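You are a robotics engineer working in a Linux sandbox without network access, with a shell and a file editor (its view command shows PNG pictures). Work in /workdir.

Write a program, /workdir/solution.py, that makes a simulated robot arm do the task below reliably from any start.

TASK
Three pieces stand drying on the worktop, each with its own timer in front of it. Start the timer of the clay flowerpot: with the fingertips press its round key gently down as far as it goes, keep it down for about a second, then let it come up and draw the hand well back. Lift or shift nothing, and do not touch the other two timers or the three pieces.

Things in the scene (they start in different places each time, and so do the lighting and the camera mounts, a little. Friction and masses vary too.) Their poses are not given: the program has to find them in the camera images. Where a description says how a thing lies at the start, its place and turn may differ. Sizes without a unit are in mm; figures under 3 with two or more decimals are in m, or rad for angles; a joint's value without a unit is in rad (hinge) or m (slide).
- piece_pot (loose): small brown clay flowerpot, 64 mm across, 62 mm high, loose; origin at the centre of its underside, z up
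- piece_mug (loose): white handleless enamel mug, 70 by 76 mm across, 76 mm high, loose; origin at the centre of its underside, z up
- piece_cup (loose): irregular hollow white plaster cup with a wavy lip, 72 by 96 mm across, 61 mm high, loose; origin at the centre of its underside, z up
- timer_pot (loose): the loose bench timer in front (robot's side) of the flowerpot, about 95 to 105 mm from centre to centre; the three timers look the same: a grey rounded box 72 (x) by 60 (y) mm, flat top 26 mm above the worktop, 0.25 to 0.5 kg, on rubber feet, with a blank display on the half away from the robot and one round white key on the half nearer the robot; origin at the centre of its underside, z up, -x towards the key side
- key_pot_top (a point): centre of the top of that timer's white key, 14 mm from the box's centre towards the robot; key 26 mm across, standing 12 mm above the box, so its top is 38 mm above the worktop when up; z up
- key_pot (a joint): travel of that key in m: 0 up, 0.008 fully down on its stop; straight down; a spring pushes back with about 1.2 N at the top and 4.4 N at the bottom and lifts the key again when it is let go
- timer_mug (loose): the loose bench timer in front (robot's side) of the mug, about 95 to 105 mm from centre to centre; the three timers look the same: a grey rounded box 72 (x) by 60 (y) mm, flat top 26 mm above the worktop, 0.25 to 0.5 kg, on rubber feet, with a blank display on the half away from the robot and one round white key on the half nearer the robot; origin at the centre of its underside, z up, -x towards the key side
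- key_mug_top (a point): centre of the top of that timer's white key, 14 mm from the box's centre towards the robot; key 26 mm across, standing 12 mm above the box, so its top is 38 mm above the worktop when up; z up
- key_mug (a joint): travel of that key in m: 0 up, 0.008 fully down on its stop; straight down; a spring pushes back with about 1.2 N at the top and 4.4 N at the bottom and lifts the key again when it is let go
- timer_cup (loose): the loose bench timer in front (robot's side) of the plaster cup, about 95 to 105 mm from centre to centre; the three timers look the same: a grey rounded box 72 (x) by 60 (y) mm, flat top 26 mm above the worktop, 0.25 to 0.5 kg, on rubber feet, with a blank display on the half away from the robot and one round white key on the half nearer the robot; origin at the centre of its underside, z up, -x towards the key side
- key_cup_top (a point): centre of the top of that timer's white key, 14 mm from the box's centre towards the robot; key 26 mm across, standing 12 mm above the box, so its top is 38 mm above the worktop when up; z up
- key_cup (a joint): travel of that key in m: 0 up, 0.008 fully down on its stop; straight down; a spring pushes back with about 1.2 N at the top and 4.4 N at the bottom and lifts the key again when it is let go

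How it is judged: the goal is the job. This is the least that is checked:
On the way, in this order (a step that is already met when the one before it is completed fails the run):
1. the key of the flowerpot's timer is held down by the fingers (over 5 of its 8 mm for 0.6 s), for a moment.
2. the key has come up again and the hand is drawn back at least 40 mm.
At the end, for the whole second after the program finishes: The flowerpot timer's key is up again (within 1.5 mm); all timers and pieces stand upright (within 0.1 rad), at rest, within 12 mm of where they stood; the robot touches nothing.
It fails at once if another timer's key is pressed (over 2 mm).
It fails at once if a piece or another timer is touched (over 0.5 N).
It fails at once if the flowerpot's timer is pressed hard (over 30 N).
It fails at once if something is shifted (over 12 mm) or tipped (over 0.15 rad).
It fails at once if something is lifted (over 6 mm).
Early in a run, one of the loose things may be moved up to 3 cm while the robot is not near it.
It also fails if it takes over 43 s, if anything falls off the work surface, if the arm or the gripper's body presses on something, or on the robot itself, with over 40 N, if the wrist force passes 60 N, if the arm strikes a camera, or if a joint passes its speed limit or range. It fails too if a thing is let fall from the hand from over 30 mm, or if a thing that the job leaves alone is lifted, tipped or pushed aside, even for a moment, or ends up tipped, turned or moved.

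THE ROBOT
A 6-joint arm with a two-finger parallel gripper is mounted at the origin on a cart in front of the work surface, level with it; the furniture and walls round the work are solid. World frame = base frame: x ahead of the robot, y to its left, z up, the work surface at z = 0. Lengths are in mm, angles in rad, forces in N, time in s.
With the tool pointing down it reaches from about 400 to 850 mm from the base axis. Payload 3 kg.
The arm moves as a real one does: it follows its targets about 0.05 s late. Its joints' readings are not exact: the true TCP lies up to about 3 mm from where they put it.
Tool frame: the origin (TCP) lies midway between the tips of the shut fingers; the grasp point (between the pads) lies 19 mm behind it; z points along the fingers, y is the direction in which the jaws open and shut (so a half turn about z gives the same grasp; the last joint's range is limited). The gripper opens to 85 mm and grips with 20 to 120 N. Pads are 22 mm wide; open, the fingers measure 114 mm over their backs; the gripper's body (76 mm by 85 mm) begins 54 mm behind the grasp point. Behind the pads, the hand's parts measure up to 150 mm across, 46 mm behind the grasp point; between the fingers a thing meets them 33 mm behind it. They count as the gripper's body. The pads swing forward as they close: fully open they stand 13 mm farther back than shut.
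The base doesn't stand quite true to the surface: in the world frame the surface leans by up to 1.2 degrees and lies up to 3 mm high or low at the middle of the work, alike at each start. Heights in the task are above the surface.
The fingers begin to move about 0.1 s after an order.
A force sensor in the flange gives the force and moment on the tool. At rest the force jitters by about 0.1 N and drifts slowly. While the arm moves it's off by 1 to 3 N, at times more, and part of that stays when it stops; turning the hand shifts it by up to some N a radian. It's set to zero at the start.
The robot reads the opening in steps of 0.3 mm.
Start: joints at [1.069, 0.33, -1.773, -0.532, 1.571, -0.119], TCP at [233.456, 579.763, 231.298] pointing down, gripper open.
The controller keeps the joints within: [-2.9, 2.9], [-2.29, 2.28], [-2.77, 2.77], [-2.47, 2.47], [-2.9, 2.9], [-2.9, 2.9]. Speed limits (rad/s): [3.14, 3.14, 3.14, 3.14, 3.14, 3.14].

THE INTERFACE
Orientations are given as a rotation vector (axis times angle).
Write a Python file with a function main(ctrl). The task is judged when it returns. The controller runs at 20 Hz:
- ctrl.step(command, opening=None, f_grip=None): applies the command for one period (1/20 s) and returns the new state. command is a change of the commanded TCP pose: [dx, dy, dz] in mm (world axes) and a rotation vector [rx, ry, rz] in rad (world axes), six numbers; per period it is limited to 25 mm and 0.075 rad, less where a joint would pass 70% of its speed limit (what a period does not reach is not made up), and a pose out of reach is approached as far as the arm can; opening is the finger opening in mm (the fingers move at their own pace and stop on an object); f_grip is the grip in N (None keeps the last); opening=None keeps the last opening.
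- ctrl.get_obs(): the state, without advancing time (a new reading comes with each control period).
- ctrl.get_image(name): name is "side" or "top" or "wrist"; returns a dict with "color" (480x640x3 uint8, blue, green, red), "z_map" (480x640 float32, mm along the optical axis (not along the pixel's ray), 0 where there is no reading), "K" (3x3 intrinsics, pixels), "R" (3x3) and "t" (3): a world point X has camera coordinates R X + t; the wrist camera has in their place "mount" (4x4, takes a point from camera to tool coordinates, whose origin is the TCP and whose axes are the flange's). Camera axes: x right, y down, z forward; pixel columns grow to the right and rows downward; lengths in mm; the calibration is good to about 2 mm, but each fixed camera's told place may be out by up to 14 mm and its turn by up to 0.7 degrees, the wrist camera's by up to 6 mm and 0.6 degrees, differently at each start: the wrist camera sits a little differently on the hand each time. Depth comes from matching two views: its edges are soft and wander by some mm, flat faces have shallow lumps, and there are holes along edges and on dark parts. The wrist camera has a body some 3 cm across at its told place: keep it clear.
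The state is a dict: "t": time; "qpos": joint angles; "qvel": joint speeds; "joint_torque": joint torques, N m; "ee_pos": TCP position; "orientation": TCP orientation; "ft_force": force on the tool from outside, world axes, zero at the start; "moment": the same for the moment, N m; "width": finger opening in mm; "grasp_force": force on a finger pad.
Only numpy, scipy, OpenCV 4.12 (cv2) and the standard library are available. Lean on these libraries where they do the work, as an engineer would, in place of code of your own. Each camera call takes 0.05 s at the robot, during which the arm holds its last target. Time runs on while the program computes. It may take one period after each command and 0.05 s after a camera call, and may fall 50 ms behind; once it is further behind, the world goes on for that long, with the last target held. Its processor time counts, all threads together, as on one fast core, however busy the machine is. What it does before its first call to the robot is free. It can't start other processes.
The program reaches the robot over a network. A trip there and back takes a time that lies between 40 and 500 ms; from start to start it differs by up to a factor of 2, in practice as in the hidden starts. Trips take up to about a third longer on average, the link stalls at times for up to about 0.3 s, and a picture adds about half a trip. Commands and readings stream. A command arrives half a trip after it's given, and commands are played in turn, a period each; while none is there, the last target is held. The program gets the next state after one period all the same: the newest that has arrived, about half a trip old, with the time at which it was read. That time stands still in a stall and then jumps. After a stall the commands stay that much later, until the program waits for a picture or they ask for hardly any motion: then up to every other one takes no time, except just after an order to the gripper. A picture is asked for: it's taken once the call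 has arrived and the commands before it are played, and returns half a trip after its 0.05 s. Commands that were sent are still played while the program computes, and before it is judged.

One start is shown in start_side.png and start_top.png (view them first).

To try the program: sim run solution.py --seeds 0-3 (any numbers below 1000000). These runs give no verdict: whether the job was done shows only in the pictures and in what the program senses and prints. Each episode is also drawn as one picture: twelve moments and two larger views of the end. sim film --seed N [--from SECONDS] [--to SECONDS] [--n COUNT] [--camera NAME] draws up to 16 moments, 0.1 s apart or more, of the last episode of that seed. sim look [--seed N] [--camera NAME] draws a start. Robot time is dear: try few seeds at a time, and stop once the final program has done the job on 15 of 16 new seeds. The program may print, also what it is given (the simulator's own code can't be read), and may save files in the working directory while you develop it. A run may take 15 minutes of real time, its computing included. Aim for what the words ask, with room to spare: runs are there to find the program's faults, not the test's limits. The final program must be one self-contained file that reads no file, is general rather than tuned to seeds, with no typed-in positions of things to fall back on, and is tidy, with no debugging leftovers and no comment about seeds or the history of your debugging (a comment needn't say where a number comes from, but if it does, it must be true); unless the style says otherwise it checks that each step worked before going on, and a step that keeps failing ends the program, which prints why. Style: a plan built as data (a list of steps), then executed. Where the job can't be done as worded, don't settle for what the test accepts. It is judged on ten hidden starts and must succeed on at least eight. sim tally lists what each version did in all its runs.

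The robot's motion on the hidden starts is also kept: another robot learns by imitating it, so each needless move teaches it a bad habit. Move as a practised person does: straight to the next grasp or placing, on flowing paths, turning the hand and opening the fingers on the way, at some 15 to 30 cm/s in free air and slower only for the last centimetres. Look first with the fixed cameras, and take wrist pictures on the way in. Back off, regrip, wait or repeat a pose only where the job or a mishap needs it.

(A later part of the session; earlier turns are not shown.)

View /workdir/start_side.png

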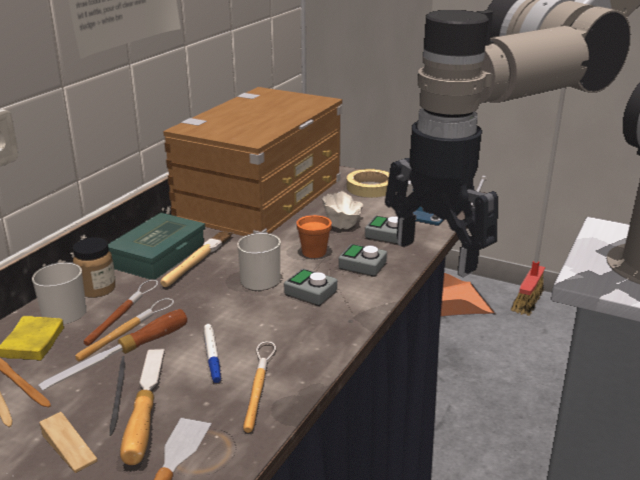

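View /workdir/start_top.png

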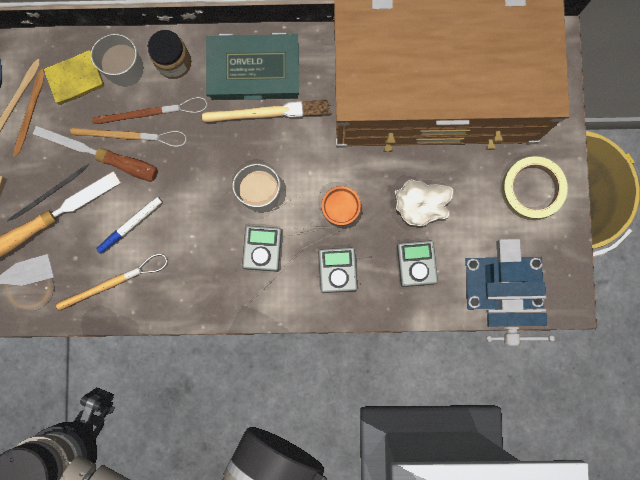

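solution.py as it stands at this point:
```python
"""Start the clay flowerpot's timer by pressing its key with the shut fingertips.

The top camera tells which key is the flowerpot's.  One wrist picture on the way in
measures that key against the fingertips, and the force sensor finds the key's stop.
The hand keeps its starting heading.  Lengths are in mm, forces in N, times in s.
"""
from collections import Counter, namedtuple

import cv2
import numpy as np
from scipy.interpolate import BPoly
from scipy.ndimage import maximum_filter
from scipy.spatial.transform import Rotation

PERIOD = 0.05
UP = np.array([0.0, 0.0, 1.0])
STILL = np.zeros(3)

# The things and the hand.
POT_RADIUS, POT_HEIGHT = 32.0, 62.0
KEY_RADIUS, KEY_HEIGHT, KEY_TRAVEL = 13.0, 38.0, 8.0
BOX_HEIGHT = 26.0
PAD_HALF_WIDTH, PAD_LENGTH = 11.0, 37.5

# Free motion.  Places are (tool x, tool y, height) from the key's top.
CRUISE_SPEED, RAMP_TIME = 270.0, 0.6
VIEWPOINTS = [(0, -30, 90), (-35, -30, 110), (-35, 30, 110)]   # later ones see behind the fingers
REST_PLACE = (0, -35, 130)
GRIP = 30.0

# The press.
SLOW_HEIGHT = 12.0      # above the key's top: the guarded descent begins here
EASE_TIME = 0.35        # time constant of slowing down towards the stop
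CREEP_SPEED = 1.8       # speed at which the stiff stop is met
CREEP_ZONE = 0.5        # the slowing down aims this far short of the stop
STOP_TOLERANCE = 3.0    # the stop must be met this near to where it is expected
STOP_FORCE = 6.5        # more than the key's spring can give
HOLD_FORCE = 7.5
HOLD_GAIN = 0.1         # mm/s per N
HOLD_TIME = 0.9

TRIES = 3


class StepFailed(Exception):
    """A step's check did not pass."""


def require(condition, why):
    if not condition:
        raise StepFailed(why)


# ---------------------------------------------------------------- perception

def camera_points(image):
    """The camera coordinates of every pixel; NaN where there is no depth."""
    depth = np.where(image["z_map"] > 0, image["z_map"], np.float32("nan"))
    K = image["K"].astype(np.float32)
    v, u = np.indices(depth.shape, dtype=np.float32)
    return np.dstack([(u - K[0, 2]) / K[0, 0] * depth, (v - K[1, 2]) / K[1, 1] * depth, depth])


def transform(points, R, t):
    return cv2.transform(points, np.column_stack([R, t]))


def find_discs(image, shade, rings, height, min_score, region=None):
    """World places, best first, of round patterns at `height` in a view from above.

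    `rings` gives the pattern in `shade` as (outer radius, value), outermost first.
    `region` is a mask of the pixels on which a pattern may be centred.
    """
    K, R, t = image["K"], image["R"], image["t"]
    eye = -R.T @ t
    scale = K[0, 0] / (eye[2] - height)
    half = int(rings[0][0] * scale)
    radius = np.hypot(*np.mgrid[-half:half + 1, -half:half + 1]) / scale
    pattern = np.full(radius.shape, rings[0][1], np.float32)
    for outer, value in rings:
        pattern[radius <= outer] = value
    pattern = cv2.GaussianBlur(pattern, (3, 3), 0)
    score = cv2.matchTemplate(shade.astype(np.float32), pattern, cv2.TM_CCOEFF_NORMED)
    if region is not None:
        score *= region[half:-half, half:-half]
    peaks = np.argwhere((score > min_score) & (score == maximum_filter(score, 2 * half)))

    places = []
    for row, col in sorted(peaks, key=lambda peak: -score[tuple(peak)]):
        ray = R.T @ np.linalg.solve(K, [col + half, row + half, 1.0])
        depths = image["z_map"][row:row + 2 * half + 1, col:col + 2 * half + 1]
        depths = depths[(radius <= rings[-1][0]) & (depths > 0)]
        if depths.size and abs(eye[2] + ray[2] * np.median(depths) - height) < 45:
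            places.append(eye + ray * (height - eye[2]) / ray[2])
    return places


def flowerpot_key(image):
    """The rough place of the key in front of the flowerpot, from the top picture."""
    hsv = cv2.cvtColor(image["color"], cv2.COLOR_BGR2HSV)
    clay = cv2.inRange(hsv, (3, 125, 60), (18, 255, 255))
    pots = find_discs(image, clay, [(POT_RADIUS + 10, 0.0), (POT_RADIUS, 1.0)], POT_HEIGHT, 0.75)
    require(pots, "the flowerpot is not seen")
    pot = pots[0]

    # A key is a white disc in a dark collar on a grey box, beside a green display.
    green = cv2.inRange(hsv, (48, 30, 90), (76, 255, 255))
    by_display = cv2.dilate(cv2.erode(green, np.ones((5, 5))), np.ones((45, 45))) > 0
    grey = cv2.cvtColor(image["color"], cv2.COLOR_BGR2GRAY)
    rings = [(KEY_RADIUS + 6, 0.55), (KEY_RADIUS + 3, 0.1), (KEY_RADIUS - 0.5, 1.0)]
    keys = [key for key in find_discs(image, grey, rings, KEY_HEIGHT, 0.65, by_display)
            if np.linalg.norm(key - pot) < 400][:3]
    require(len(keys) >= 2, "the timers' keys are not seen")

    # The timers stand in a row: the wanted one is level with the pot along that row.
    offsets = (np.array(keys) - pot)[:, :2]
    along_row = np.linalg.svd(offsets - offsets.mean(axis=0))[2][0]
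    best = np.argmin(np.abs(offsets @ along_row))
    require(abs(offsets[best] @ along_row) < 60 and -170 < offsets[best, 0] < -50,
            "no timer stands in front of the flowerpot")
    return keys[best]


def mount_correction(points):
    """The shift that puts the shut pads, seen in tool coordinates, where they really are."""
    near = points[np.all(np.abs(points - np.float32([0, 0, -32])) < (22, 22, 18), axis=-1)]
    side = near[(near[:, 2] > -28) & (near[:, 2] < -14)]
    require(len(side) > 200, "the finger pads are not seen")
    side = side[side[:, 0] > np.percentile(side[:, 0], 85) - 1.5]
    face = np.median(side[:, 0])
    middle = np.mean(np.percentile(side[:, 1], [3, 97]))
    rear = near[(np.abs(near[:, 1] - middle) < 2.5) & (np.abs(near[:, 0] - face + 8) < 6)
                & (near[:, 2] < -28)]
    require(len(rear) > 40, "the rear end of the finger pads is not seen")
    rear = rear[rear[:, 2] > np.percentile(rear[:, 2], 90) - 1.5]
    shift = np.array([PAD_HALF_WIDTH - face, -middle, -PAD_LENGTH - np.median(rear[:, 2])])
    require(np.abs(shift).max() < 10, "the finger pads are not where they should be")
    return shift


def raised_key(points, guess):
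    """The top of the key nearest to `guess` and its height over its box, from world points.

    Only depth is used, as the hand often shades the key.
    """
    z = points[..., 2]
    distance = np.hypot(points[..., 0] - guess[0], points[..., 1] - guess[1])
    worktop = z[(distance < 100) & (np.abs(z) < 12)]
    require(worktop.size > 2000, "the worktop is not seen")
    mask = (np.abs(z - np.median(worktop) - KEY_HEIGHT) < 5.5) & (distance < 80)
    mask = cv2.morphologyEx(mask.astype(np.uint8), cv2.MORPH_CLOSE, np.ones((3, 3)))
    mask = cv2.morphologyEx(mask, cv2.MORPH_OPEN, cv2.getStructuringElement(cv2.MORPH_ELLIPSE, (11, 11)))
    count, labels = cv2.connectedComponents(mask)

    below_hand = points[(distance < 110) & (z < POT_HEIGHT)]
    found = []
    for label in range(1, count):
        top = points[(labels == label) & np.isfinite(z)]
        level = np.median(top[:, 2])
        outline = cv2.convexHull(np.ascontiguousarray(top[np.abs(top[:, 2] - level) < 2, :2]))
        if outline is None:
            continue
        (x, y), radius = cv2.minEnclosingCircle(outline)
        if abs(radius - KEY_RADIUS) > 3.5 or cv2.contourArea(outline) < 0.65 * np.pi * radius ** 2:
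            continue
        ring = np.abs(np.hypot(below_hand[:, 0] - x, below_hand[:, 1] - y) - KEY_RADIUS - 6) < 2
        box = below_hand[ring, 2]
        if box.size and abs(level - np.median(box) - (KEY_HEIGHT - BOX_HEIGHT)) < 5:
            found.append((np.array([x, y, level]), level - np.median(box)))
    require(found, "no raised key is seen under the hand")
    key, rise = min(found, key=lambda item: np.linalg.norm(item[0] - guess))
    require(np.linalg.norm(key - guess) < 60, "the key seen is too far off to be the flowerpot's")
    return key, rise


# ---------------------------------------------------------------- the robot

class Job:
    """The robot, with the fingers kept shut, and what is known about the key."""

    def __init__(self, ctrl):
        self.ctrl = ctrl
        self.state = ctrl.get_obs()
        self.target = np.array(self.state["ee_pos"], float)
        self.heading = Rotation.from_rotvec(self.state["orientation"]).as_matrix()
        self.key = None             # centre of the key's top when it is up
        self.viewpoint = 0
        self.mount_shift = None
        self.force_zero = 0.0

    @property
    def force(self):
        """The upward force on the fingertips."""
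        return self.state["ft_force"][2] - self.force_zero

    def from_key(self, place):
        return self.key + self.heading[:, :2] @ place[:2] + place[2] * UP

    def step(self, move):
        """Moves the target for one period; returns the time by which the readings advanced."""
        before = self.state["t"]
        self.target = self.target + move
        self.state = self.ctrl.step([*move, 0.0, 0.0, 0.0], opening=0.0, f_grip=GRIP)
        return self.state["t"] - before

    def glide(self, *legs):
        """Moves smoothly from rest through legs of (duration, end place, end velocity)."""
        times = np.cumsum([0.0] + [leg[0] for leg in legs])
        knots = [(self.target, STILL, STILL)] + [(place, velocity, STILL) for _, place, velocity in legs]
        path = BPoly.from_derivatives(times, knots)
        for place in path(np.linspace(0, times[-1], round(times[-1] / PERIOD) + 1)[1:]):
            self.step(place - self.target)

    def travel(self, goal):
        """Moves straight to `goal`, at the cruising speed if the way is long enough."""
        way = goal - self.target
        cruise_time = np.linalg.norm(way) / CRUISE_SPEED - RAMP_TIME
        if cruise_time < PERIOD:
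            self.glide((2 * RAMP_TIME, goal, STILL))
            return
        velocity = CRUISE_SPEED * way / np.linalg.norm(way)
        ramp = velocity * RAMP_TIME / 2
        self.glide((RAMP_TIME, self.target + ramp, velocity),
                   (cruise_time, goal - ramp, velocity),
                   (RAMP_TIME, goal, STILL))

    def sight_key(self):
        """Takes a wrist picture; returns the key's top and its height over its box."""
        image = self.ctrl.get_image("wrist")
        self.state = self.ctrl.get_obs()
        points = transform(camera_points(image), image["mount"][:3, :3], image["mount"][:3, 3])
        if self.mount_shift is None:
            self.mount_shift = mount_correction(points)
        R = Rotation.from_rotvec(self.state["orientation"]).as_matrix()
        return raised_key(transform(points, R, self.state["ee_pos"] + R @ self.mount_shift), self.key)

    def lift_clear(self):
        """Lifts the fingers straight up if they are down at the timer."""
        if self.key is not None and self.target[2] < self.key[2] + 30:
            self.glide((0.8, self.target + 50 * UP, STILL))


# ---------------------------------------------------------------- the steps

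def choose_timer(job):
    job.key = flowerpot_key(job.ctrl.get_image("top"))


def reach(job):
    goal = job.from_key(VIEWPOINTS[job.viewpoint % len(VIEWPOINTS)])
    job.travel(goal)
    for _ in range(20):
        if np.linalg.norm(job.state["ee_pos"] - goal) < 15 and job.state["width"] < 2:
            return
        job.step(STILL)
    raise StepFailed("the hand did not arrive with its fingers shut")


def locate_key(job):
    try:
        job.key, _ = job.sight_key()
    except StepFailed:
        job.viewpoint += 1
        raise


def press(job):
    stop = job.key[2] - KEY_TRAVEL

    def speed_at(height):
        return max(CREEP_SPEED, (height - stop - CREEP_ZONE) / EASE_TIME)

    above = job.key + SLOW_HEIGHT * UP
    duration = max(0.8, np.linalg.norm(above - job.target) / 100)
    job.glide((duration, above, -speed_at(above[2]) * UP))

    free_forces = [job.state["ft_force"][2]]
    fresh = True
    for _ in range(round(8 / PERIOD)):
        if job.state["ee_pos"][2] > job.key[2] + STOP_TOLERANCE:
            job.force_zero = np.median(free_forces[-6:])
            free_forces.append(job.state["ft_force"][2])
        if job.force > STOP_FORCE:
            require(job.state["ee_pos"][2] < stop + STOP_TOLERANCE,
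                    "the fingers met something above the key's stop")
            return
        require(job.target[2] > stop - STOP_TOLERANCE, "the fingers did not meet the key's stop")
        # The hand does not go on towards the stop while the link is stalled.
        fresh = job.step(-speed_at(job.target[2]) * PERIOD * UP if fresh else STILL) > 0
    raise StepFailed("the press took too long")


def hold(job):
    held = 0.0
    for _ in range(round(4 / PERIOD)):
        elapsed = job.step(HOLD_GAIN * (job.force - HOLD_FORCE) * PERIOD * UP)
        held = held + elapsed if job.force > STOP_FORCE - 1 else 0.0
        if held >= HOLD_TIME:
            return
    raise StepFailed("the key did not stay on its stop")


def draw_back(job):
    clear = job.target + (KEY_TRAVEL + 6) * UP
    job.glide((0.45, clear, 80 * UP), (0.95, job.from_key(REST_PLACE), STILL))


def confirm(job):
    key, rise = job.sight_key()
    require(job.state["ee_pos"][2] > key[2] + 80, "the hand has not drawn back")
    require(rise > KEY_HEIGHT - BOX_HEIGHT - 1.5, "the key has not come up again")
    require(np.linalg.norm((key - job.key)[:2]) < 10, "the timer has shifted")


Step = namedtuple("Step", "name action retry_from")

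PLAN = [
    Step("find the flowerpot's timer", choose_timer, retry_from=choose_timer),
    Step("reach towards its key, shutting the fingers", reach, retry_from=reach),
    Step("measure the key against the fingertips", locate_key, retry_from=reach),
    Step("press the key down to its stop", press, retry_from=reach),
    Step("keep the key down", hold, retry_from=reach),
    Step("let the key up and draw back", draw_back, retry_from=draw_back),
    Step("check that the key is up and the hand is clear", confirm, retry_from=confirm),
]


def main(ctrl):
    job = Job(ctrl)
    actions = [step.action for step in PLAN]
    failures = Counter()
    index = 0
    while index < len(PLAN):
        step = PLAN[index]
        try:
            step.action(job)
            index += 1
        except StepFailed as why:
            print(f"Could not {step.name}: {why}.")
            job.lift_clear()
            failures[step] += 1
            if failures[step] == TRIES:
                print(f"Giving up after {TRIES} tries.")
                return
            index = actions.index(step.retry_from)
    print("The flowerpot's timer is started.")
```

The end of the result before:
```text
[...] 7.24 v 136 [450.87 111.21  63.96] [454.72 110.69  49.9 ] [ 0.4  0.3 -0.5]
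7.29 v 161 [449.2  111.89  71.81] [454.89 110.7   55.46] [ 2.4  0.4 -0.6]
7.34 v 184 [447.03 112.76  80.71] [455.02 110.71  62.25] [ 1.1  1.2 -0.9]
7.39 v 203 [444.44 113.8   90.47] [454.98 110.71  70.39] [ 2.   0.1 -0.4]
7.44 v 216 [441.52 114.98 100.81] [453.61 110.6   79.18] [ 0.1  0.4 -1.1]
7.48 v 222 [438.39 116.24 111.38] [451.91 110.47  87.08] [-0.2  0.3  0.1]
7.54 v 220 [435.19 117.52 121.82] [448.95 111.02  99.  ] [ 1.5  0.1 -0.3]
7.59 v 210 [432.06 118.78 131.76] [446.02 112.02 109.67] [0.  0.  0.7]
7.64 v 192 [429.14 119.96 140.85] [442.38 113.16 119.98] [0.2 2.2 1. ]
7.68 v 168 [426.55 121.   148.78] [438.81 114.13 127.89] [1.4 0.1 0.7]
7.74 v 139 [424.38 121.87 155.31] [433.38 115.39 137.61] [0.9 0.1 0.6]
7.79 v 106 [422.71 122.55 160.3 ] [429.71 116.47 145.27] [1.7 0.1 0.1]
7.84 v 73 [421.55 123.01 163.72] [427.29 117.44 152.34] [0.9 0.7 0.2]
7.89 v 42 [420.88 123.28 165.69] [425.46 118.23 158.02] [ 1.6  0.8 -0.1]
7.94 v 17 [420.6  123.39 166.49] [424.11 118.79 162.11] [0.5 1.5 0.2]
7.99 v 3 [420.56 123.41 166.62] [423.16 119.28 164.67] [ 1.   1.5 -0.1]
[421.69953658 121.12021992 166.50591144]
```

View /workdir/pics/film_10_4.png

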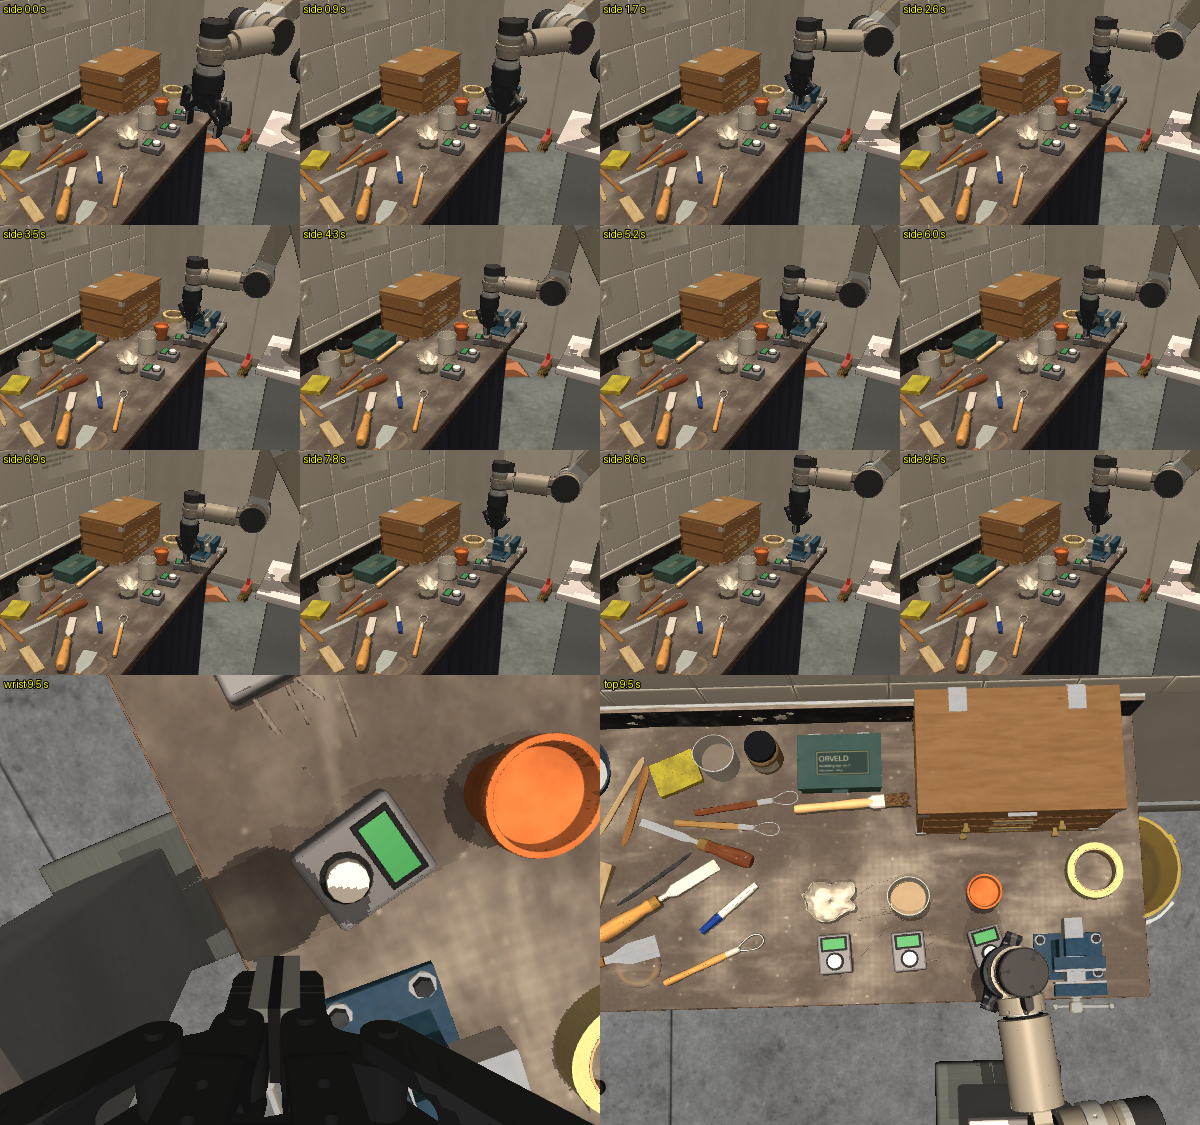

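```bash
cd /workdir; python3 - <<'E'
s=open('solution.py').read()
s=s.replace("11.0, 37.5","11.0, 38.0").replace("CREEP_SPEED = 1.8 ","CREEP_SPEED = 1.5 ")
s=s.replace('''STOP_FORCE = 6.5        # more than the key's spring can give
HOLD_FORCE = 7.5
HOLD_GAIN = 0.1         # mm/s per N
HOLD_TIME = 0.9
''','''SPRING_FORCE = 1.5      # the least that must be felt on the last part of the key's travel
STOP_FORCE = 6.5        # more than the key's spring can give
HOLD_TIME = 0.7         # with the delays of link and arm, about a second on the stop
''')
a=s.index("def press(job):"); b=s.index("def draw_back")
s=s[:a]+'''def press(job):
    above = job.key + SLOW_HEIGHT * UP
    duration = max(0.8, np.linalg.norm(above - job.target) / 100)
    job.glide((duration, above, -job.press_speed(above[2]) * UP))

    free_forces, spring_forces = [job.state["ft_force"][2]], []
    for _ in range(round(8 / PERIOD)):
        height = job.state["ee_pos"][2]
        if height > job.key[2] + STOP_TOLERANCE:
            free_forces.append(job.state["ft_force"][2])
        job.force_zero = np.median(free_forces[-6:])
        if job.force > STOP_FORCE:
            require(height < job.stop + STOP_TOLERANCE, "the fingers met something above the key's stop")
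            require(spring_forces and np.median(spring_forces) > SPRING_FORCE,
                    "the key's spring was not felt")
            return
        if height < job.stop + KEY_TRAVEL / 2:
            spring_forces.append(job.force)
        job.push()
    raise StepFailed("the press took too long")


def hold(job):
    since = job.state["t"]
    for _ in range(round(4 / PERIOD)):
        if job.force < STOP_FORCE:
            job.push()
            since = job.state["t"]
        elif job.state["t"] - since < HOLD_TIME:
            job.step(STILL)
        else:
            return
    raise StepFailed("the key did not stay on its stop")


'''+s[b:]
s=s.replace('''        self.force_zero = 0.0
''','''        self.force_zero = 0.0
        self.stalled = False        # the last period brought no new reading
''')
s=s.replace('''    def from_key(self, place):''','''    @property
    def stop(self):
        """The height at which the key's stop is expected."""
        return self.key[2] - KEY_TRAVEL

    def from_key(self, place):''')
s=s.replace('''        """Moves the target for one period; returns the time by which the readings advanced."""
''','')
s=s.replace('''        return self.state["t"] - before
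''','''        self.stalled = self.state["t"] <= before
''')
s=s.replace('''    def sight_key(self):''','''    def press_speed(self, height):
        return max(CREEP_SPEED, (height - self.stop - CREEP_ZONE) / EASE_TIME)

    def push(self):
        """Goes down for one period, slower the nearer the stop, and not at all without readings."""
        require(self.target[2] > self.stop - STOP_TOLERANCE, "the fingers did not meet the key's stop")
        self.step(STILL if self.stalled else -self.press_speed(self.target[2]) * PERIOD * UP)

    def sight_key(self):''')
open('solution.py','w').write(s)
E
cat > fault.txt <<'E'

_fk=flowerpot_key
def flowerpot_key(im): return _fk(im)+np.array([0.373,0.928,0])*50+np.array([0.928,-0.373,0])*30
_rk=raised_key; _n=[0]
def raised_key(p,g):
    k,r=_rk(p,g); _n[0]+=1
    return (k+[30,0,0] if _n[0]==1 else k),r
E
cat solution.py fault.txt wrap.txt > faulty.py; sim run faulty.py --seeds 4-5
```

```text
seed 4: ran (18.33 s)
  peaks (forces smoothed over 0.04 s; joint_speed as a share of its limit): {'wrist_N': 12.05, 'joint_speed': 0.32}
  printed:
    Could not measure the key against the fingertips: no raised key is seen under the hand.
    t 4.22 key [483.59 110.13  38.  ] off [ -2.3 -44.2  -0. ] rise 11.7 mount [-2.1  0.1 -3.7]
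    Could not press the key down to its stop: the fingers did not meet the key's stop.
    t 11.39 key [452.33 110.27  37.43] off [-31.3   0.1  -0.6] rise 11.6 mount [-2.1  0.1 -3.7]
    t 17.00 key [453.18 110.88  38.24] off [0.9 0.6 0.8] rise 11.5 mount [-2.1  0.1 -3.7]
    The flowerpot's timer is started.
    stop-expected -0.42 peakFz 10.4 endhold 10.4 lat 6.6 on stop 1.10 s >5mm 9.57 s xy err [-31.    0.4] maxgap 0.39 id 114609747
seed 5: ran (17.55 s)
  peaks (forces smoothed over 0.04 s; joint_speed as a share of its limit): {'wrist_N': 12.58, 'joint_speed': 0.16}
  printed:
    Could not measure the key against the fingertips: no raised key is seen under the hand.
    t 3.58 key [564.89 422.6   37.48] off [-13.6 -34.8  -0.5] rise 11.6 mount [-4.9 -1.5 -2. ]
    Could not press the key down to its stop: the fingers did not meet the key's stop.
    t 10.71 key [534.31 422.79  37.48] off [-30.6   0.2  -0. ] rise 11.6 mount [-4.9 -1.5 -2. ]
    t 16.22 key [534.75 421.74  38.2 ] off [ 0.4 -1.1  0.7] rise 11.6 mount [-4.9 -1.5 -2. ]
    The flowerpot's timer is started.
    stop-expected 0.48 peakFz 9.3 endhold 8.6 lat 9.1 on stop 1.20 s >5mm 9.52 s xy err [-30.3   0.4] maxgap 0.23 id 109402053
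seed 4 drawn, picture: /workdir/pics/film_12_4.png
seed 5 drawn, picture: /workdir/pics/film_12_5.png
2 run
```

```bash
cd /workdir; cat solution.py wrap.txt > logged.py; sim run logged.py --seeds 17-18; sim run logged.py --seeds 23; sim run logged.py --seeds 25; sed -n 1,60p solution.py; sed -n '/the robot$/,$p' solution.py
```

```text
seed 17: ran (10.17 s)
  peaks (forces smoothed over 0.04 s; joint_speed as a share of its limit): {'wrist_N': 14.34, 'joint_speed': 0.3}
  printed:
    t 2.76 key [469.13 105.23  37.5 ] off [ 15.7 -13.   -0.5] rise 11.7 mount [-4.7  0.9  4.8]
    t 8.82 key [470.09 106.4   38.37] off [1.  1.2 0.9] rise 11.7 mount [-4.7  0.9  4.8]
    The flowerpot's timer is started.
    stop-expected -0.32 peakFz 12.2 endhold 12.0 lat 8.4 on stop 1.15 s >5mm 3.00 s xy err [0.3 0.2] maxgap 0.23 id 102317805
seed 18: ran (9.42 s)
  peaks (forces smoothed over 0.04 s; joint_speed as a share of its limit): {'wrist_N': 13.29, 'joint_speed': 0.39}
  printed:
    t 2.92 key [408.11 121.82  37.7 ] off [ -3.  -13.6  -0.3] rise 11.6 mount [ 2.7 -1.   4.3]
    t 8.08 key [408.35 122.    37.88] off [0.2 0.2 0.2] rise 11.6 mount [ 2.7 -1.   4.3]
    The flowerpot's timer is started.
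    stop-expected 0.67 peakFz 10.6 endhold 10.6 lat 9.1 on stop 1.15 s >5mm 2.35 s xy err [0.3 0.1] maxgap 0.40 id 107183065
seed 17 drawn, picture: /workdir/pics/film_14_17.png
seed 18 drawn, picture: /workdir/pics/film_14_18.png
2 run
seed 23: ran (9.69 s)
  peaks (forces smoothed over 0.04 s; joint_speed as a share of its limit): {'wrist_N': 11.27, 'joint_speed': 0.27}
  printed:
    t 2.77 key [482.45 127.64  36.95] off [ 2.9  4.8 -1.1] rise 11.5 mount [ 0.3 -0.6  5.6]
    t 8.36 key [483.46 128.47  37.69] off [1.  0.8 0.7] rise 11.4 mount [ 0.3 -0.6  5.6]
    The flowerpot's timer is started.
    stop-expected 0.15 peakFz 9.4 endhold 9.1 lat 7.5 on stop 1.10 s >5mm 2.58 s xy err [0.3 0.2] maxgap 0.27 id 100777323
seed 23 drawn, picture: /workdir/pics/film_15_23.png
1 run
seed 25: ran (8.32 s)
  peaks (forces smoothed over 0.04 s; joint_speed as a share of its limit): {'wrist_N': 11.65, 'joint_speed': 0.21}
  printed:
    t 2.01 key [459.77 349.27  37.89] off [13.3  4.6 -0.1] rise 11.6 mount [1.8 3.5 1.2]
    t 7.00 key [458.8  348.95  38.29] off [-1.  -0.3  0.4] rise 11.5 mount [1.8 3.5 1.2]
    The flowerpot's timer is started.
    stop-expected 0.96 peakFz 9.3 endhold 9.0 lat 8.8 on stop 1.20 s >5mm 2.20 s xy err [0.3 0.1] maxgap 0.20 id 118667552
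seed 25 drawn, picture: /workdir/pics/film_16_25.png
1 run
"""Start the clay flowerpot's timer by pressing its key with the shut fingertips.

The top camera tells which key is the flowerpot's.  One wrist picture on the way in
measures that key against the fingertips, and the force sensor finds the key's stop.
The hand keeps its starting heading.  Lengths are in mm, forces in N, times in s.
"""
from collections import Counter, namedtuple

import cv2
import numpy as np
from scipy.interpolate import BPoly
from scipy.ndimage import maximum_filter
from scipy.spatial.transform import Rotation

PERIOD = 0.05
UP = np.array([0.0, 0.0, 1.0])
STILL = np.zeros(3)

# The things and the hand.
POT_RADIUS, POT_HEIGHT = 32.0, 62.0
KEY_RADIUS, KEY_HEIGHT, KEY_TRAVEL = 13.0, 38.0, 8.0
BOX_HEIGHT = 26.0
PAD_HALF_WIDTH, PAD_LENGTH = 11.0, 38.0

# Free motion.  Places are (tool x, tool y, height) from the key's top.
CRUISE_SPEED, RAMP_TIME = 270.0, 0.6
VIEWPOINTS = [(0, -30, 90), (-35, -30, 110), (-35, 30, 110)]   # later ones see behind the fingers
REST_PLACE = (0, -35, 130)
GRIP = 30.0

# The press.
SLOW_HEIGHT = 12.0      # above the key's top: the guarded descent begins here
EASE_TIME = 0.35        # time constant of slowing down towards the stop
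CREEP_SPEED = 1.5       # speed at which the stiff stop is met
CREEP_ZONE = 0.5        # the slowing down aims this far short of the stop
STOP_TOLERANCE = 3.0    # the stop must be met this near to where it is expected
SPRING_FORCE = 1.5      # the least that must be felt on the last part of the key's travel
STOP_FORCE = 6.5        # more than the key's spring can give
HOLD_TIME = 0.7         # with the delays of link and arm, about a second on the stop

TRIES = 3


class StepFailed(Exception):
    """A step's check did not pass."""


def require(condition, why):
    if not condition:
        raise StepFailed(why)


# ---------------------------------------------------------------- perception

def camera_points(image):
    """The camera coordinates of every pixel; NaN where there is no depth."""
    depth = np.where(image["z_map"] > 0, image["z_map"], np.float32("nan"))
    K = image["K"].astype(np.float32)
    v, u = np.indices(depth.shape, dtype=np.float32)
    return np.dstack([(u - K[0, 2]) / K[0, 0] * depth, (v - K[1, 2]) / K[1, 1] * depth, depth])
# ---------------------------------------------------------------- the robot

class Job:
    """The robot, with the fingers kept shut, and what is known about the key."""

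    def __init__(self, ctrl):
        self.ctrl = ctrl
        self.state = ctrl.get_obs()
        self.target = np.array(self.state["ee_pos"], float)
        self.heading = Rotation.from_rotvec(self.state["orientation"]).as_matrix()
        self.key = None             # centre of the key's top when it is up
        self.viewpoint = 0
        self.mount_shift = None
        self.force_zero = 0.0
        self.stalled = False        # the last period brought no new reading

    @property
    def force(self):
        """The upward force on the fingertips."""
        return self.state["ft_force"][2] - self.force_zero

    @property
    def stop(self):
        """The height at which the key's stop is expected."""
        return self.key[2] - KEY_TRAVEL

    def from_key(self, place):
        return self.key + self.heading[:, :2] @ place[:2] + place[2] * UP

    def step(self, move):
        before = self.state["t"]
        self.target = self.target + move
        self.state = self.ctrl.step([*move, 0.0, 0.0, 0.0], opening=0.0, f_grip=GRIP)
        self.stalled = self.state["t"] <= before

    def glide(self, *legs):
        """Moves smoothly from rest through legs of (duration, end place, end velocity)."""
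        times = np.cumsum([0.0] + [leg[0] for leg in legs])
        knots = [(self.target, STILL, STILL)] + [(place, velocity, STILL) for _, place, velocity in legs]
        path = BPoly.from_derivatives(times, knots)
        for place in path(np.linspace(0, times[-1], round(times[-1] / PERIOD) + 1)[1:]):
            self.step(place - self.target)

    def travel(self, goal):
        """Moves straight to `goal`, at the cruising speed if the way is long enough."""
        way = goal - self.target
        cruise_time = np.linalg.norm(way) / CRUISE_SPEED - RAMP_TIME
        if cruise_time < PERIOD:
            self.glide((2 * RAMP_TIME, goal, STILL))
            return
        velocity = CRUISE_SPEED * way / np.linalg.norm(way)
        ramp = velocity * RAMP_TIME / 2
        self.glide((RAMP_TIME, self.target + ramp, velocity),
                   (cruise_time, goal - ramp, velocity),
                   (RAMP_TIME, goal, STILL))

    def press_speed(self, height):
        return max(CREEP_SPEED, (height - self.stop - CREEP_ZONE) / EASE_TIME)

    def push(self):
        """Goes down for one period, slower the nearer the stop, and not at all without readings."""
        require(self.target[2] > self.stop - STOP_TOLERANCE, "the fingers did not meet the key's stop")
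        self.step(STILL if self.stalled else -self.press_speed(self.target[2]) * PERIOD * UP)

    def sight_key(self):
        """Takes a wrist picture; returns the key's top and its height over its box."""
        image = self.ctrl.get_image("wrist")
        self.state = self.ctrl.get_obs()
        points = transform(camera_points(image), image["mount"][:3, :3], image["mount"][:3, 3])
        if self.mount_shift is None:
            self.mount_shift = mount_correction(points)
        R = Rotation.from_rotvec(self.state["orientation"]).as_matrix()
        return raised_key(transform(points, R, self.state["ee_pos"] + R @ self.mount_shift), self.key)

    def lift_clear(self):
        """Lifts the fingers straight up if they are down at the timer."""
        if self.key is not None and self.target[2] < self.key[2] + 30:
            self.glide((0.8, self.target + 50 * UP, STILL))


# ---------------------------------------------------------------- the steps

def choose_timer(job):
    job.key = flowerpot_key(job.ctrl.get_image("top"))


def reach(job):
    goal = job.from_key(VIEWPOINTS[job.viewpoint % len(VIEWPOINTS)])
    job.travel(goal)
    for _ in range(20):
        if np.linalg.norm(job.state["ee_pos"] - goal) < 15 and job.state["width"] < 2:
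            return
        job.step(STILL)
    raise StepFailed("the hand did not arrive with its fingers shut")


def locate_key(job):
    try:
        job.key, _ = job.sight_key()
    except StepFailed:
        job.viewpoint += 1
        raise


def press(job):
    above = job.key + SLOW_HEIGHT * UP
    duration = max(0.8, np.linalg.norm(above - job.target) / 100)
    job.glide((duration, above, -job.press_speed(above[2]) * UP))

    free_forces, spring_forces = [job.state["ft_force"][2]], []
    for _ in range(round(8 / PERIOD)):
        height = job.state["ee_pos"][2]
        if height > job.key[2] + STOP_TOLERANCE:
            free_forces.append(job.state["ft_force"][2])
        job.force_zero = np.median(free_forces[-6:])
        if job.force > STOP_FORCE:
            require(height < job.stop + STOP_TOLERANCE, "the fingers met something above the key's stop")
            require(spring_forces and np.median(spring_forces) > SPRING_FORCE,
                    "the key's spring was not felt")
            return
        if height < job.stop + KEY_TRAVEL / 2:
            spring_forces.append(job.force)
        job.push()
    raise StepFailed("the press took too long")


def hold(job):
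    since = job.state["t"]
    for _ in range(round(4 / PERIOD)):
        if job.force < STOP_FORCE:
            job.push()
            since = job.state["t"]
        elif job.state["t"] - since < HOLD_TIME:
            job.step(STILL)
        else:
            return
    raise StepFailed("the key did not stay on its stop")


def draw_back(job):
    clear = job.target + (KEY_TRAVEL + 6) * UP
    job.glide((0.45, clear, 80 * UP), (0.95, job.from_key(REST_PLACE), STILL))


def confirm(job):
    key, rise = job.sight_key()
    require(job.state["ee_pos"][2] > key[2] + 80, "the hand has not drawn back")
    require(rise > KEY_HEIGHT - BOX_HEIGHT - 1.5, "the key has not come up again")
    require(np.linalg.norm((key - job.key)[:2]) < 10, "the timer has shifted")


Step = namedtuple("Step", "name action retry_from")

PLAN = [
    Step("find the flowerpot's timer", choose_timer, retry_from=choose_timer),
    Step("reach towards its key, shutting the fingers", reach, retry_from=reach),
    Step("measure the key against the fingertips", locate_key, retry_from=reach),
    Step("press the key down to its stop", press, retry_from=reach),
    Step("keep the key down", hold, retry_from=reach),
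    Step("let the key up and draw back", draw_back, retry_from=draw_back),
    Step("check that the key is up and the hand is clear", confirm, retry_from=confirm),
]


def main(ctrl):
    job = Job(ctrl)
    actions = [step.action for step in PLAN]
    failures = Counter()
    index = 0
    while index < len(PLAN):
        step = PLAN[index]
        try:
            step.action(job)
            index += 1
        except StepFailed as why:
            print(f"Could not {step.name}: {why}.")
            job.lift_clear()
            failures[step] += 1
            if failures[step] == TRIES:
                print(f"Giving up after {TRIES} tries.")
                return
            index = actions.index(step.retry_from)
    print("The flowerpot's timer is started.")
```

```bash
cd /workdir; sim run solution.py --seeds 100-107
```

```text
seed 100: ran (8.42 s)
  peaks (forces smoothed over 0.04 s; joint_speed as a share of its limit): {'wrist_N': 12.54, 'joint_speed': 0.2}
  printed:
    The flowerpot's timer is started.
seed 101: ran (8.27 s)
  peaks (forces smoothed over 0.04 s; joint_speed as a share of its limit): {'wrist_N': 11.5, 'joint_speed': 0.2}
  printed:
    The flowerpot's timer is started.
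seed 102: ran (8.07 s)
  peaks (forces smoothed over 0.04 s; joint_speed as a share of its limit): {'wrist_N': 10.96, 'joint_speed': 0.21}
  printed:
    The flowerpot's timer is started.
seed 103: ran (8.14 s)
  peaks (forces smoothed over 0.04 s; joint_speed as a share of its limit): {'wrist_N': 9.56, 'joint_speed': 0.19}
  printed:
    The flowerpot's timer is started.
seed 104: ran (9.47 s)
  peaks (forces smoothed over 0.04 s; joint_speed as a share of its limit): {'wrist_N': 12.32, 'joint_speed': 0.3}
  printed:
    The flowerpot's timer is started.
seed 105: ran (8.59 s)
  peaks (forces smoothed over 0.04 s; joint_speed as a share of its limit): {'wrist_N': 11.08, 'joint_speed': 0.24}
  printed:
    The flowerpot's timer is started.
seed 106: ran (9.83 s)
  peaks (forces smoothed over 0.04 s; joint_speed as a share of its limit): {'wrist_N': 10.16, 'joint_speed': 0.17}
  printed:
    The flowerpot's timer is started.
seed 107: ran (9.07 s)
  peaks (forces smoothed over 0.04 s; joint_speed as a share of its limit): {'wrist_N': 12.47, 'joint_speed': 0.19}
  printed:
    The flowerpot's timer is started.
seed 100 drawn, picture: /workdir/pics/film_24_100.png
seed 101 drawn, picture: /workdir/pics/film_24_101.png
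seed 102 drawn, picture: /workdir/pics/film_24_102.png
seed 103 drawn, picture: /workdir/pics/film_24_103.png
seed 104 drawn, picture: /workdir/pics/film_24_104.png
seed 105 drawn, picture: /workdir/pics/film_24_105.png
seed 106 drawn, picture: /workdir/pics/film_24_106.png
seed 107 drawn, picture: /workdir/pics/film_24_107.png
8 run
```

```bash
cd /workdir; sim run solution.py --seeds 108-115; python3 -c "
import cv2,numpy as np,glob
im=[cv2.imread(sorted(glob.glob(f'pics/film_*_{i}.png'))[-1])[675:] for i in range(100,116)]
im=[cv2.putText(cv2.resize(x,None,fx=.55,fy=.55,interpolation=cv2.INTER_AREA),str(100+i),(5,40),0,.8,(0,0,255),2) for i,x in enumerate(im)]
im+=[im[0]*0]*2
cv2.imwrite('m.png',np.vstack([np.hstack(im[i:i+3]) for i in range(0,18,3)]))"
```

View /workdir/m.png

```text
seed 108: ran (9.07 s)
  peaks (forces smoothed over 0.04 s; joint_speed as a share of its limit): {'wrist_N': 10.71, 'joint_speed': 0.16}
  printed:
    The flowerpot's timer is started.
seed 109: ran (8.53 s)
  peaks (forces smoothed over 0.04 s; joint_speed as a share of its limit): {'wrist_N': 11.9, 'joint_speed': 0.22}
  printed:
    The flowerpot's timer is started.
seed 110: ran (8.22 s)
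  peaks (forces smoothed over 0.04 s; joint_speed as a share of its limit): {'wrist_N': 11.25, 'joint_speed': 0.19}
  printed:
    The flowerpot's timer is started.
seed 111: ran (8.47 s)
  peaks (forces smoothed over 0.04 s; joint_speed as a share of its limit): {'wrist_N': 13.12, 'joint_speed': 0.18}
  printed:
    The flowerpot's timer is started.
seed 112: ran (9.1 s)
  peaks (forces smoothed over 0.04 s; joint_speed as a share of its limit): {'wrist_N': 13.21, 'joint_speed': 0.29}
  printed:
    The flowerpot's timer is started.
seed 113: ran (8.63 s)
  peaks (forces smoothed over 0.04 s; joint_speed as a share of its limit): {'wrist_N': 11.24, 'joint_speed': 0.23}
  printed:
    The flowerpot's timer is started.
seed 114: ran (8.89 s)
  peaks (forces smoothed over 0.04 s; joint_speed as a share of its limit): {'wrist_N': 11.42, 'joint_speed': 0.25}
  printed:
    The flowerpot's timer is started.
seed 115: ran (8.95 s)
  peaks (forces smoothed over 0.04 s; joint_speed as a share of its limit): {'wrist_N': 12.97, 'joint_speed': 0.25}
  printed:
    The flowerpot's timer is started.
seed 108 drawn, picture: /workdir/pics/film_32_108.png
seed 109 drawn, picture: /workdir/pics/film_32_109.png
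seed 110 drawn, picture: /workdir/pics/film_32_110.png
seed 111 drawn, picture: /workdir/pics/film_32_111.png
seed 112 drawn, picture: /workdir/pics/film_32_112.png
seed 113 drawn, picture: /workdir/pics/film_32_113.png
seed 114 drawn, picture: /workdir/pics/film_32_114.png
seed 115 drawn, picture: /workdir/pics/film_32_115.png
8 run
```

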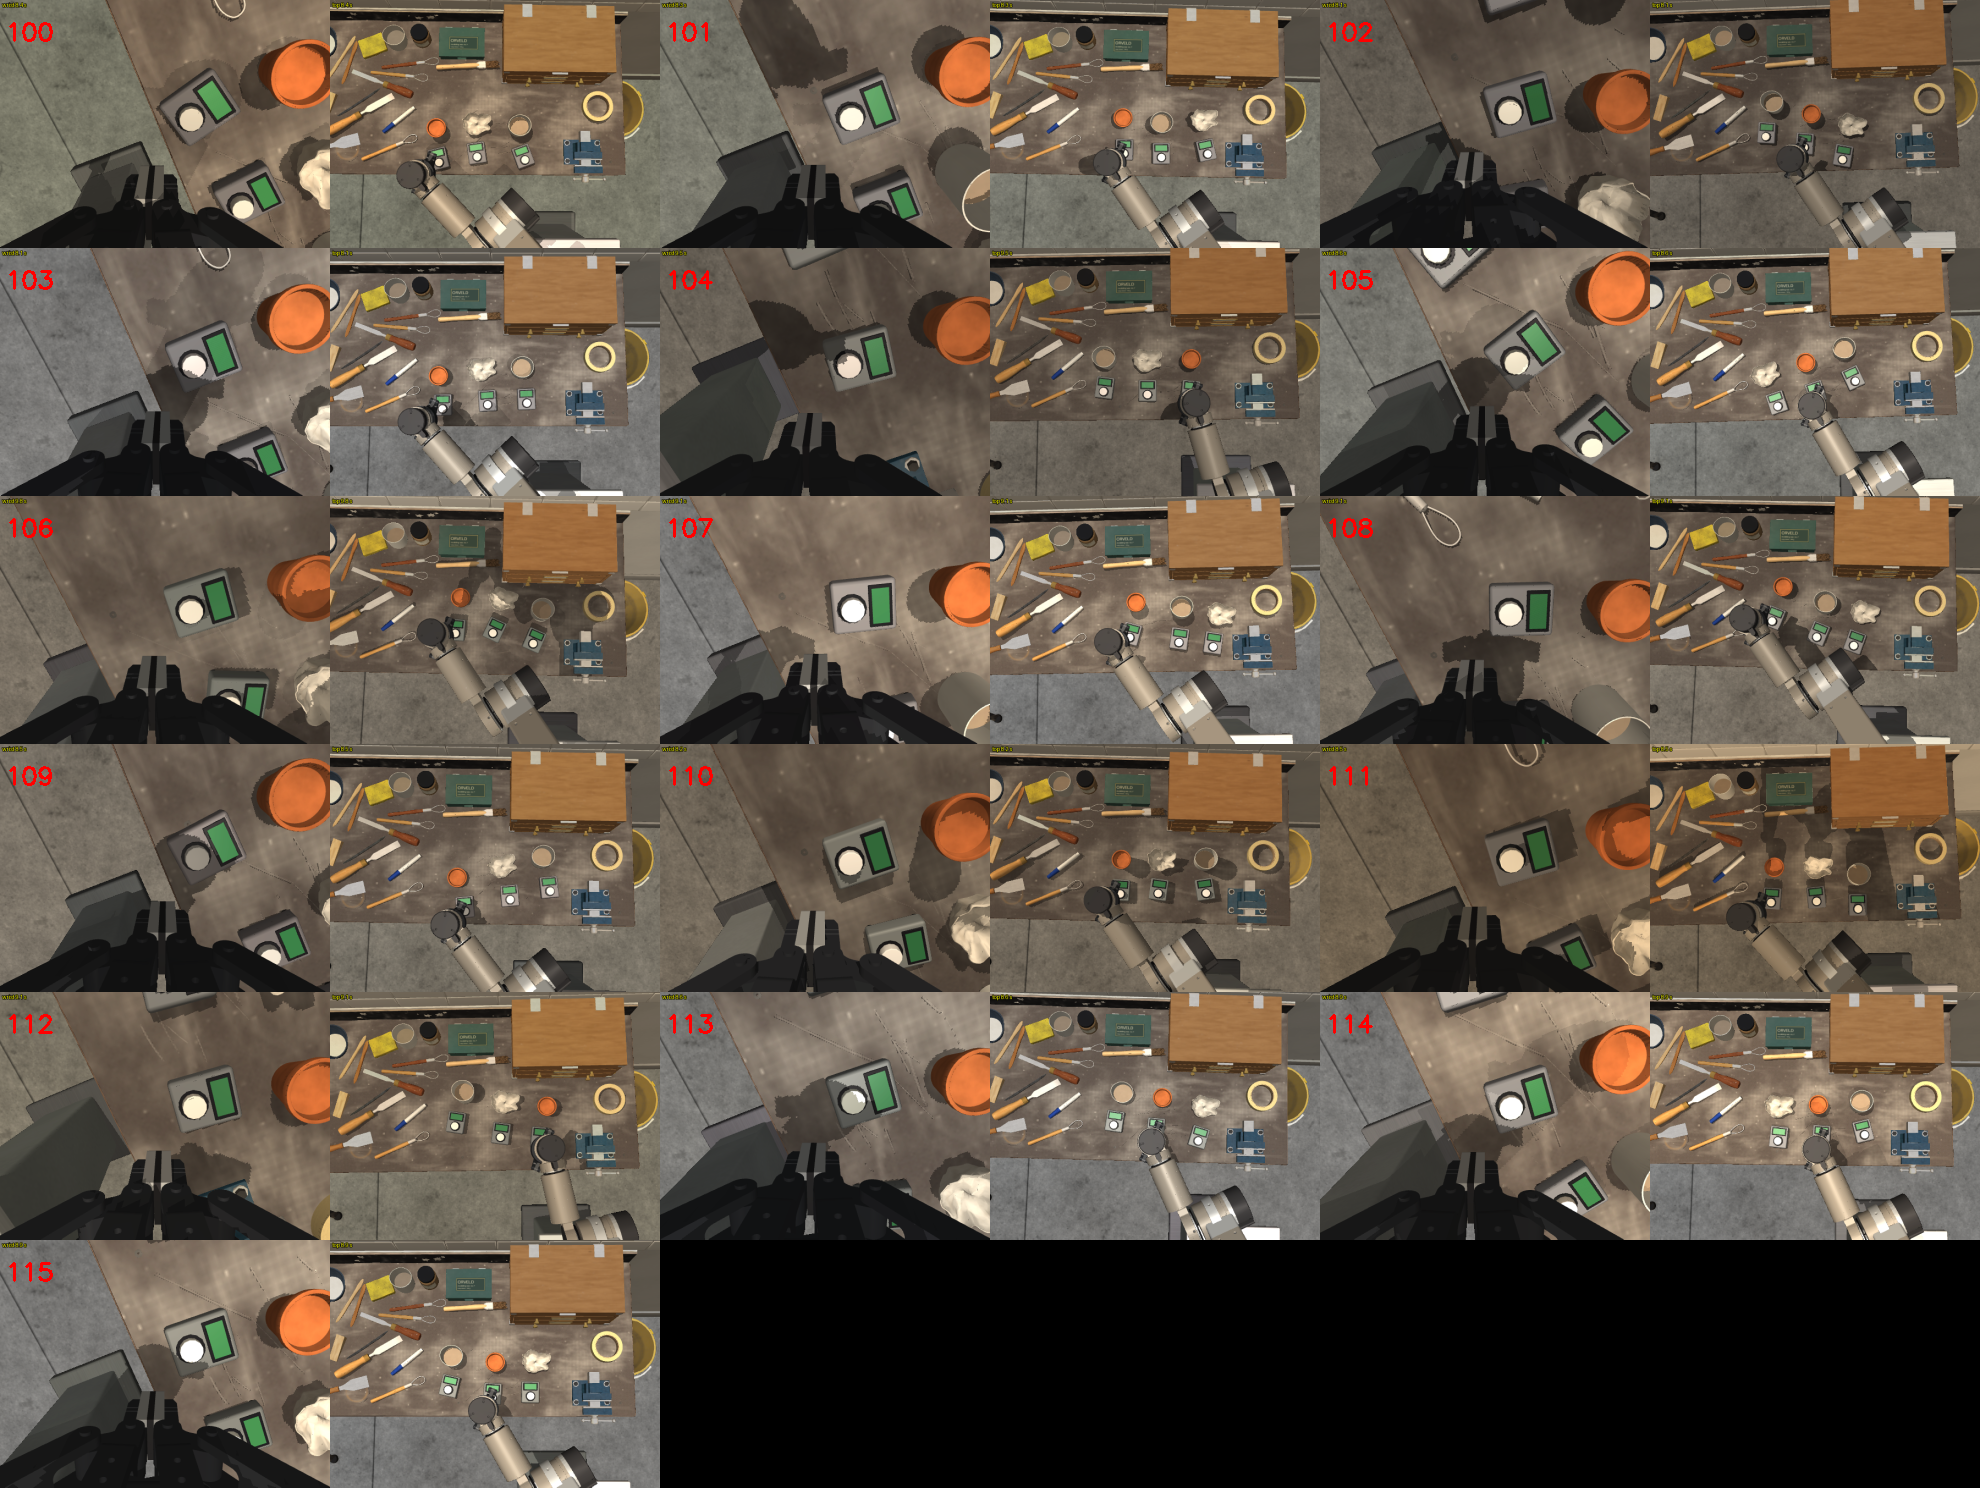

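```bash
cd /workdir; sim film --seed 112 --from 2.8 --to 7.2 --n 12 --camera wrist; for s in 106 110 111 104 $(seq 200 239); do p=$(sim look --seed $s --camera top | sed 's/picture: //'); cp $p L/$s.png; done
cat > t4.py <<'E'
import pickle,glob,cv2,numpy as np,solution as S
top=pickle.load(open(sorted(glob.glob('d/s*.pk'))[-1],'rb'))['top']; R=[]
for f in sorted(glob.glob('L/*.png')):
    c=cv2.imread(f); im=dict(top,color=c,z_map=np.full((480,640),1310,np.float32))
    try: k=S.flowerpot_key(im)
    except S.StepFailed as e: print(f,e); continue
    h=cv2.cvtColor(c,cv2.COLOR_BGR2HSV)[130:340,150:460]; m=cv2.erode(cv2.inRange(h,(45,20,40),(80,255,255)),np.ones((5,5)))
    n,l,s,_=cv2.connectedComponentsWithStats(m); g=np.array([np.median(h[l==i],0) for i in range(1,n) if s[i,4]>80]); R.append((g[:,2].min(),g[:,1].min(),g[:,0].min(),g[:,0].max(),f))
print(len(R),sorted(R)[:4],min(r[1] for r in R),min(r[2] for r in R),max(r[3] for r in R))
E
python3 t4.py; sim tally
```

```text
picture: /workdir/pics/part_0_112.png
74 [(np.float64(129.0), np.float64(107.0), np.float64(66.0), np.float64(66.0), 'L/207.png'), (np.float64(131.0), np.float64(97.0), np.float64(66.0), np.float64(68.0), 'L/30.png'), (np.float64(139.0), np.float64(105.0), np.float64(67.0), np.float64(68.0), 'L/205.png'), (np.float64(140.0), np.float64(114.0), np.float64(66.0), np.float64(67.0), 'L/110.png')] 51.0 58.0 69.0
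version 1, dump.py: 4 runs, on seeds 1-4; peak wrist force 0 N, highest fall 0 mm, largest shift of a thing to be left alone 0 mm
version 2, explore.py: 2 runs, on seeds 2-3; peak wrist force 19 N, highest fall 0 mm, largest shift of a thing to be left alone 0 mm
version 3, logged.py: 4 runs, on seeds 2-5; peak wrist force 17 N, highest fall 0 mm, largest shift of a thing to be left alone 0 mm
version 4, faulty.py: 2 runs, on seeds 4-5; peak wrist force 13 N, highest fall 0 mm, largest shift of a thing to be left alone 0 mm
version 5, logged.py: 4 runs, on seeds 17-18,23,25; peak wrist force 14 N, highest fall 0 mm, largest shift of a thing to be left alone 0 mm
version 6, solution.py as it stands: 16 runs, on seeds 100-115; peak wrist force 13 N, highest fall 0 mm, largest shift of a thing to be left alone 1 mm
```

View /workdir/pics/part_0_112.png

```bash
cd /workdir; rm -rf L d m.png dump.py explore.py faulty.py fault.txt logged.py wrap.txt p.py sdbg.py t.py t2.py t3.py t4.py tr.py v.py v2.py v3.py v4.py __pycache__; ls
```

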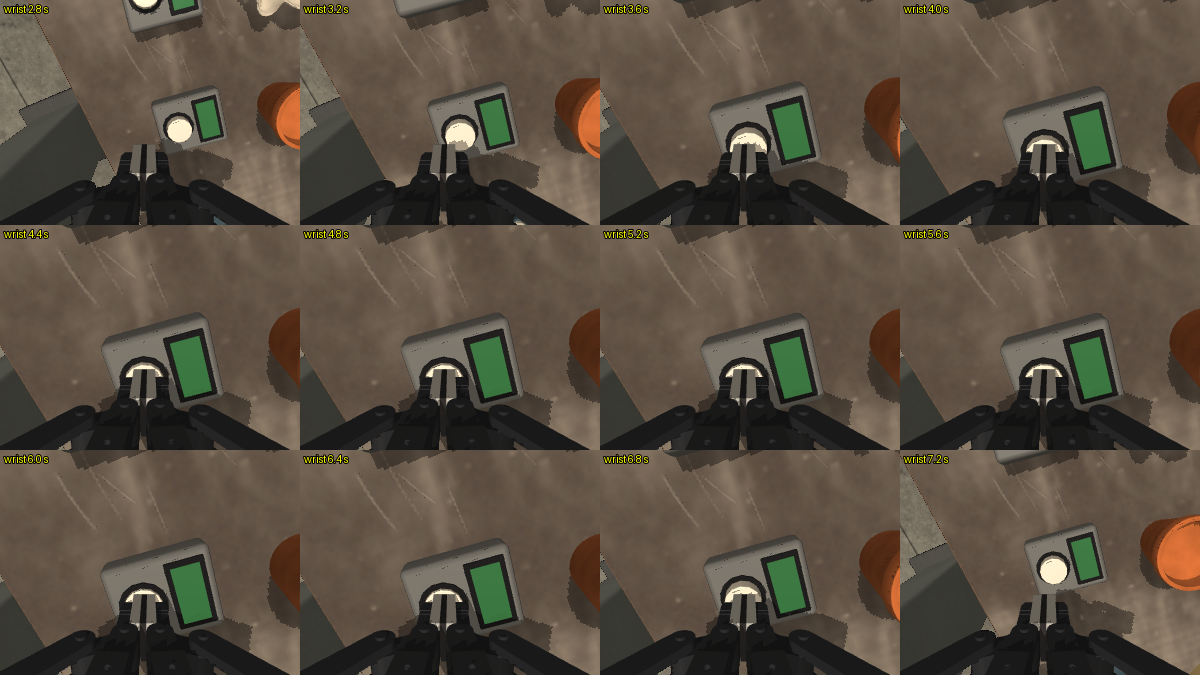

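```text
pics
solution.py
start_side.png
start_top.png
```

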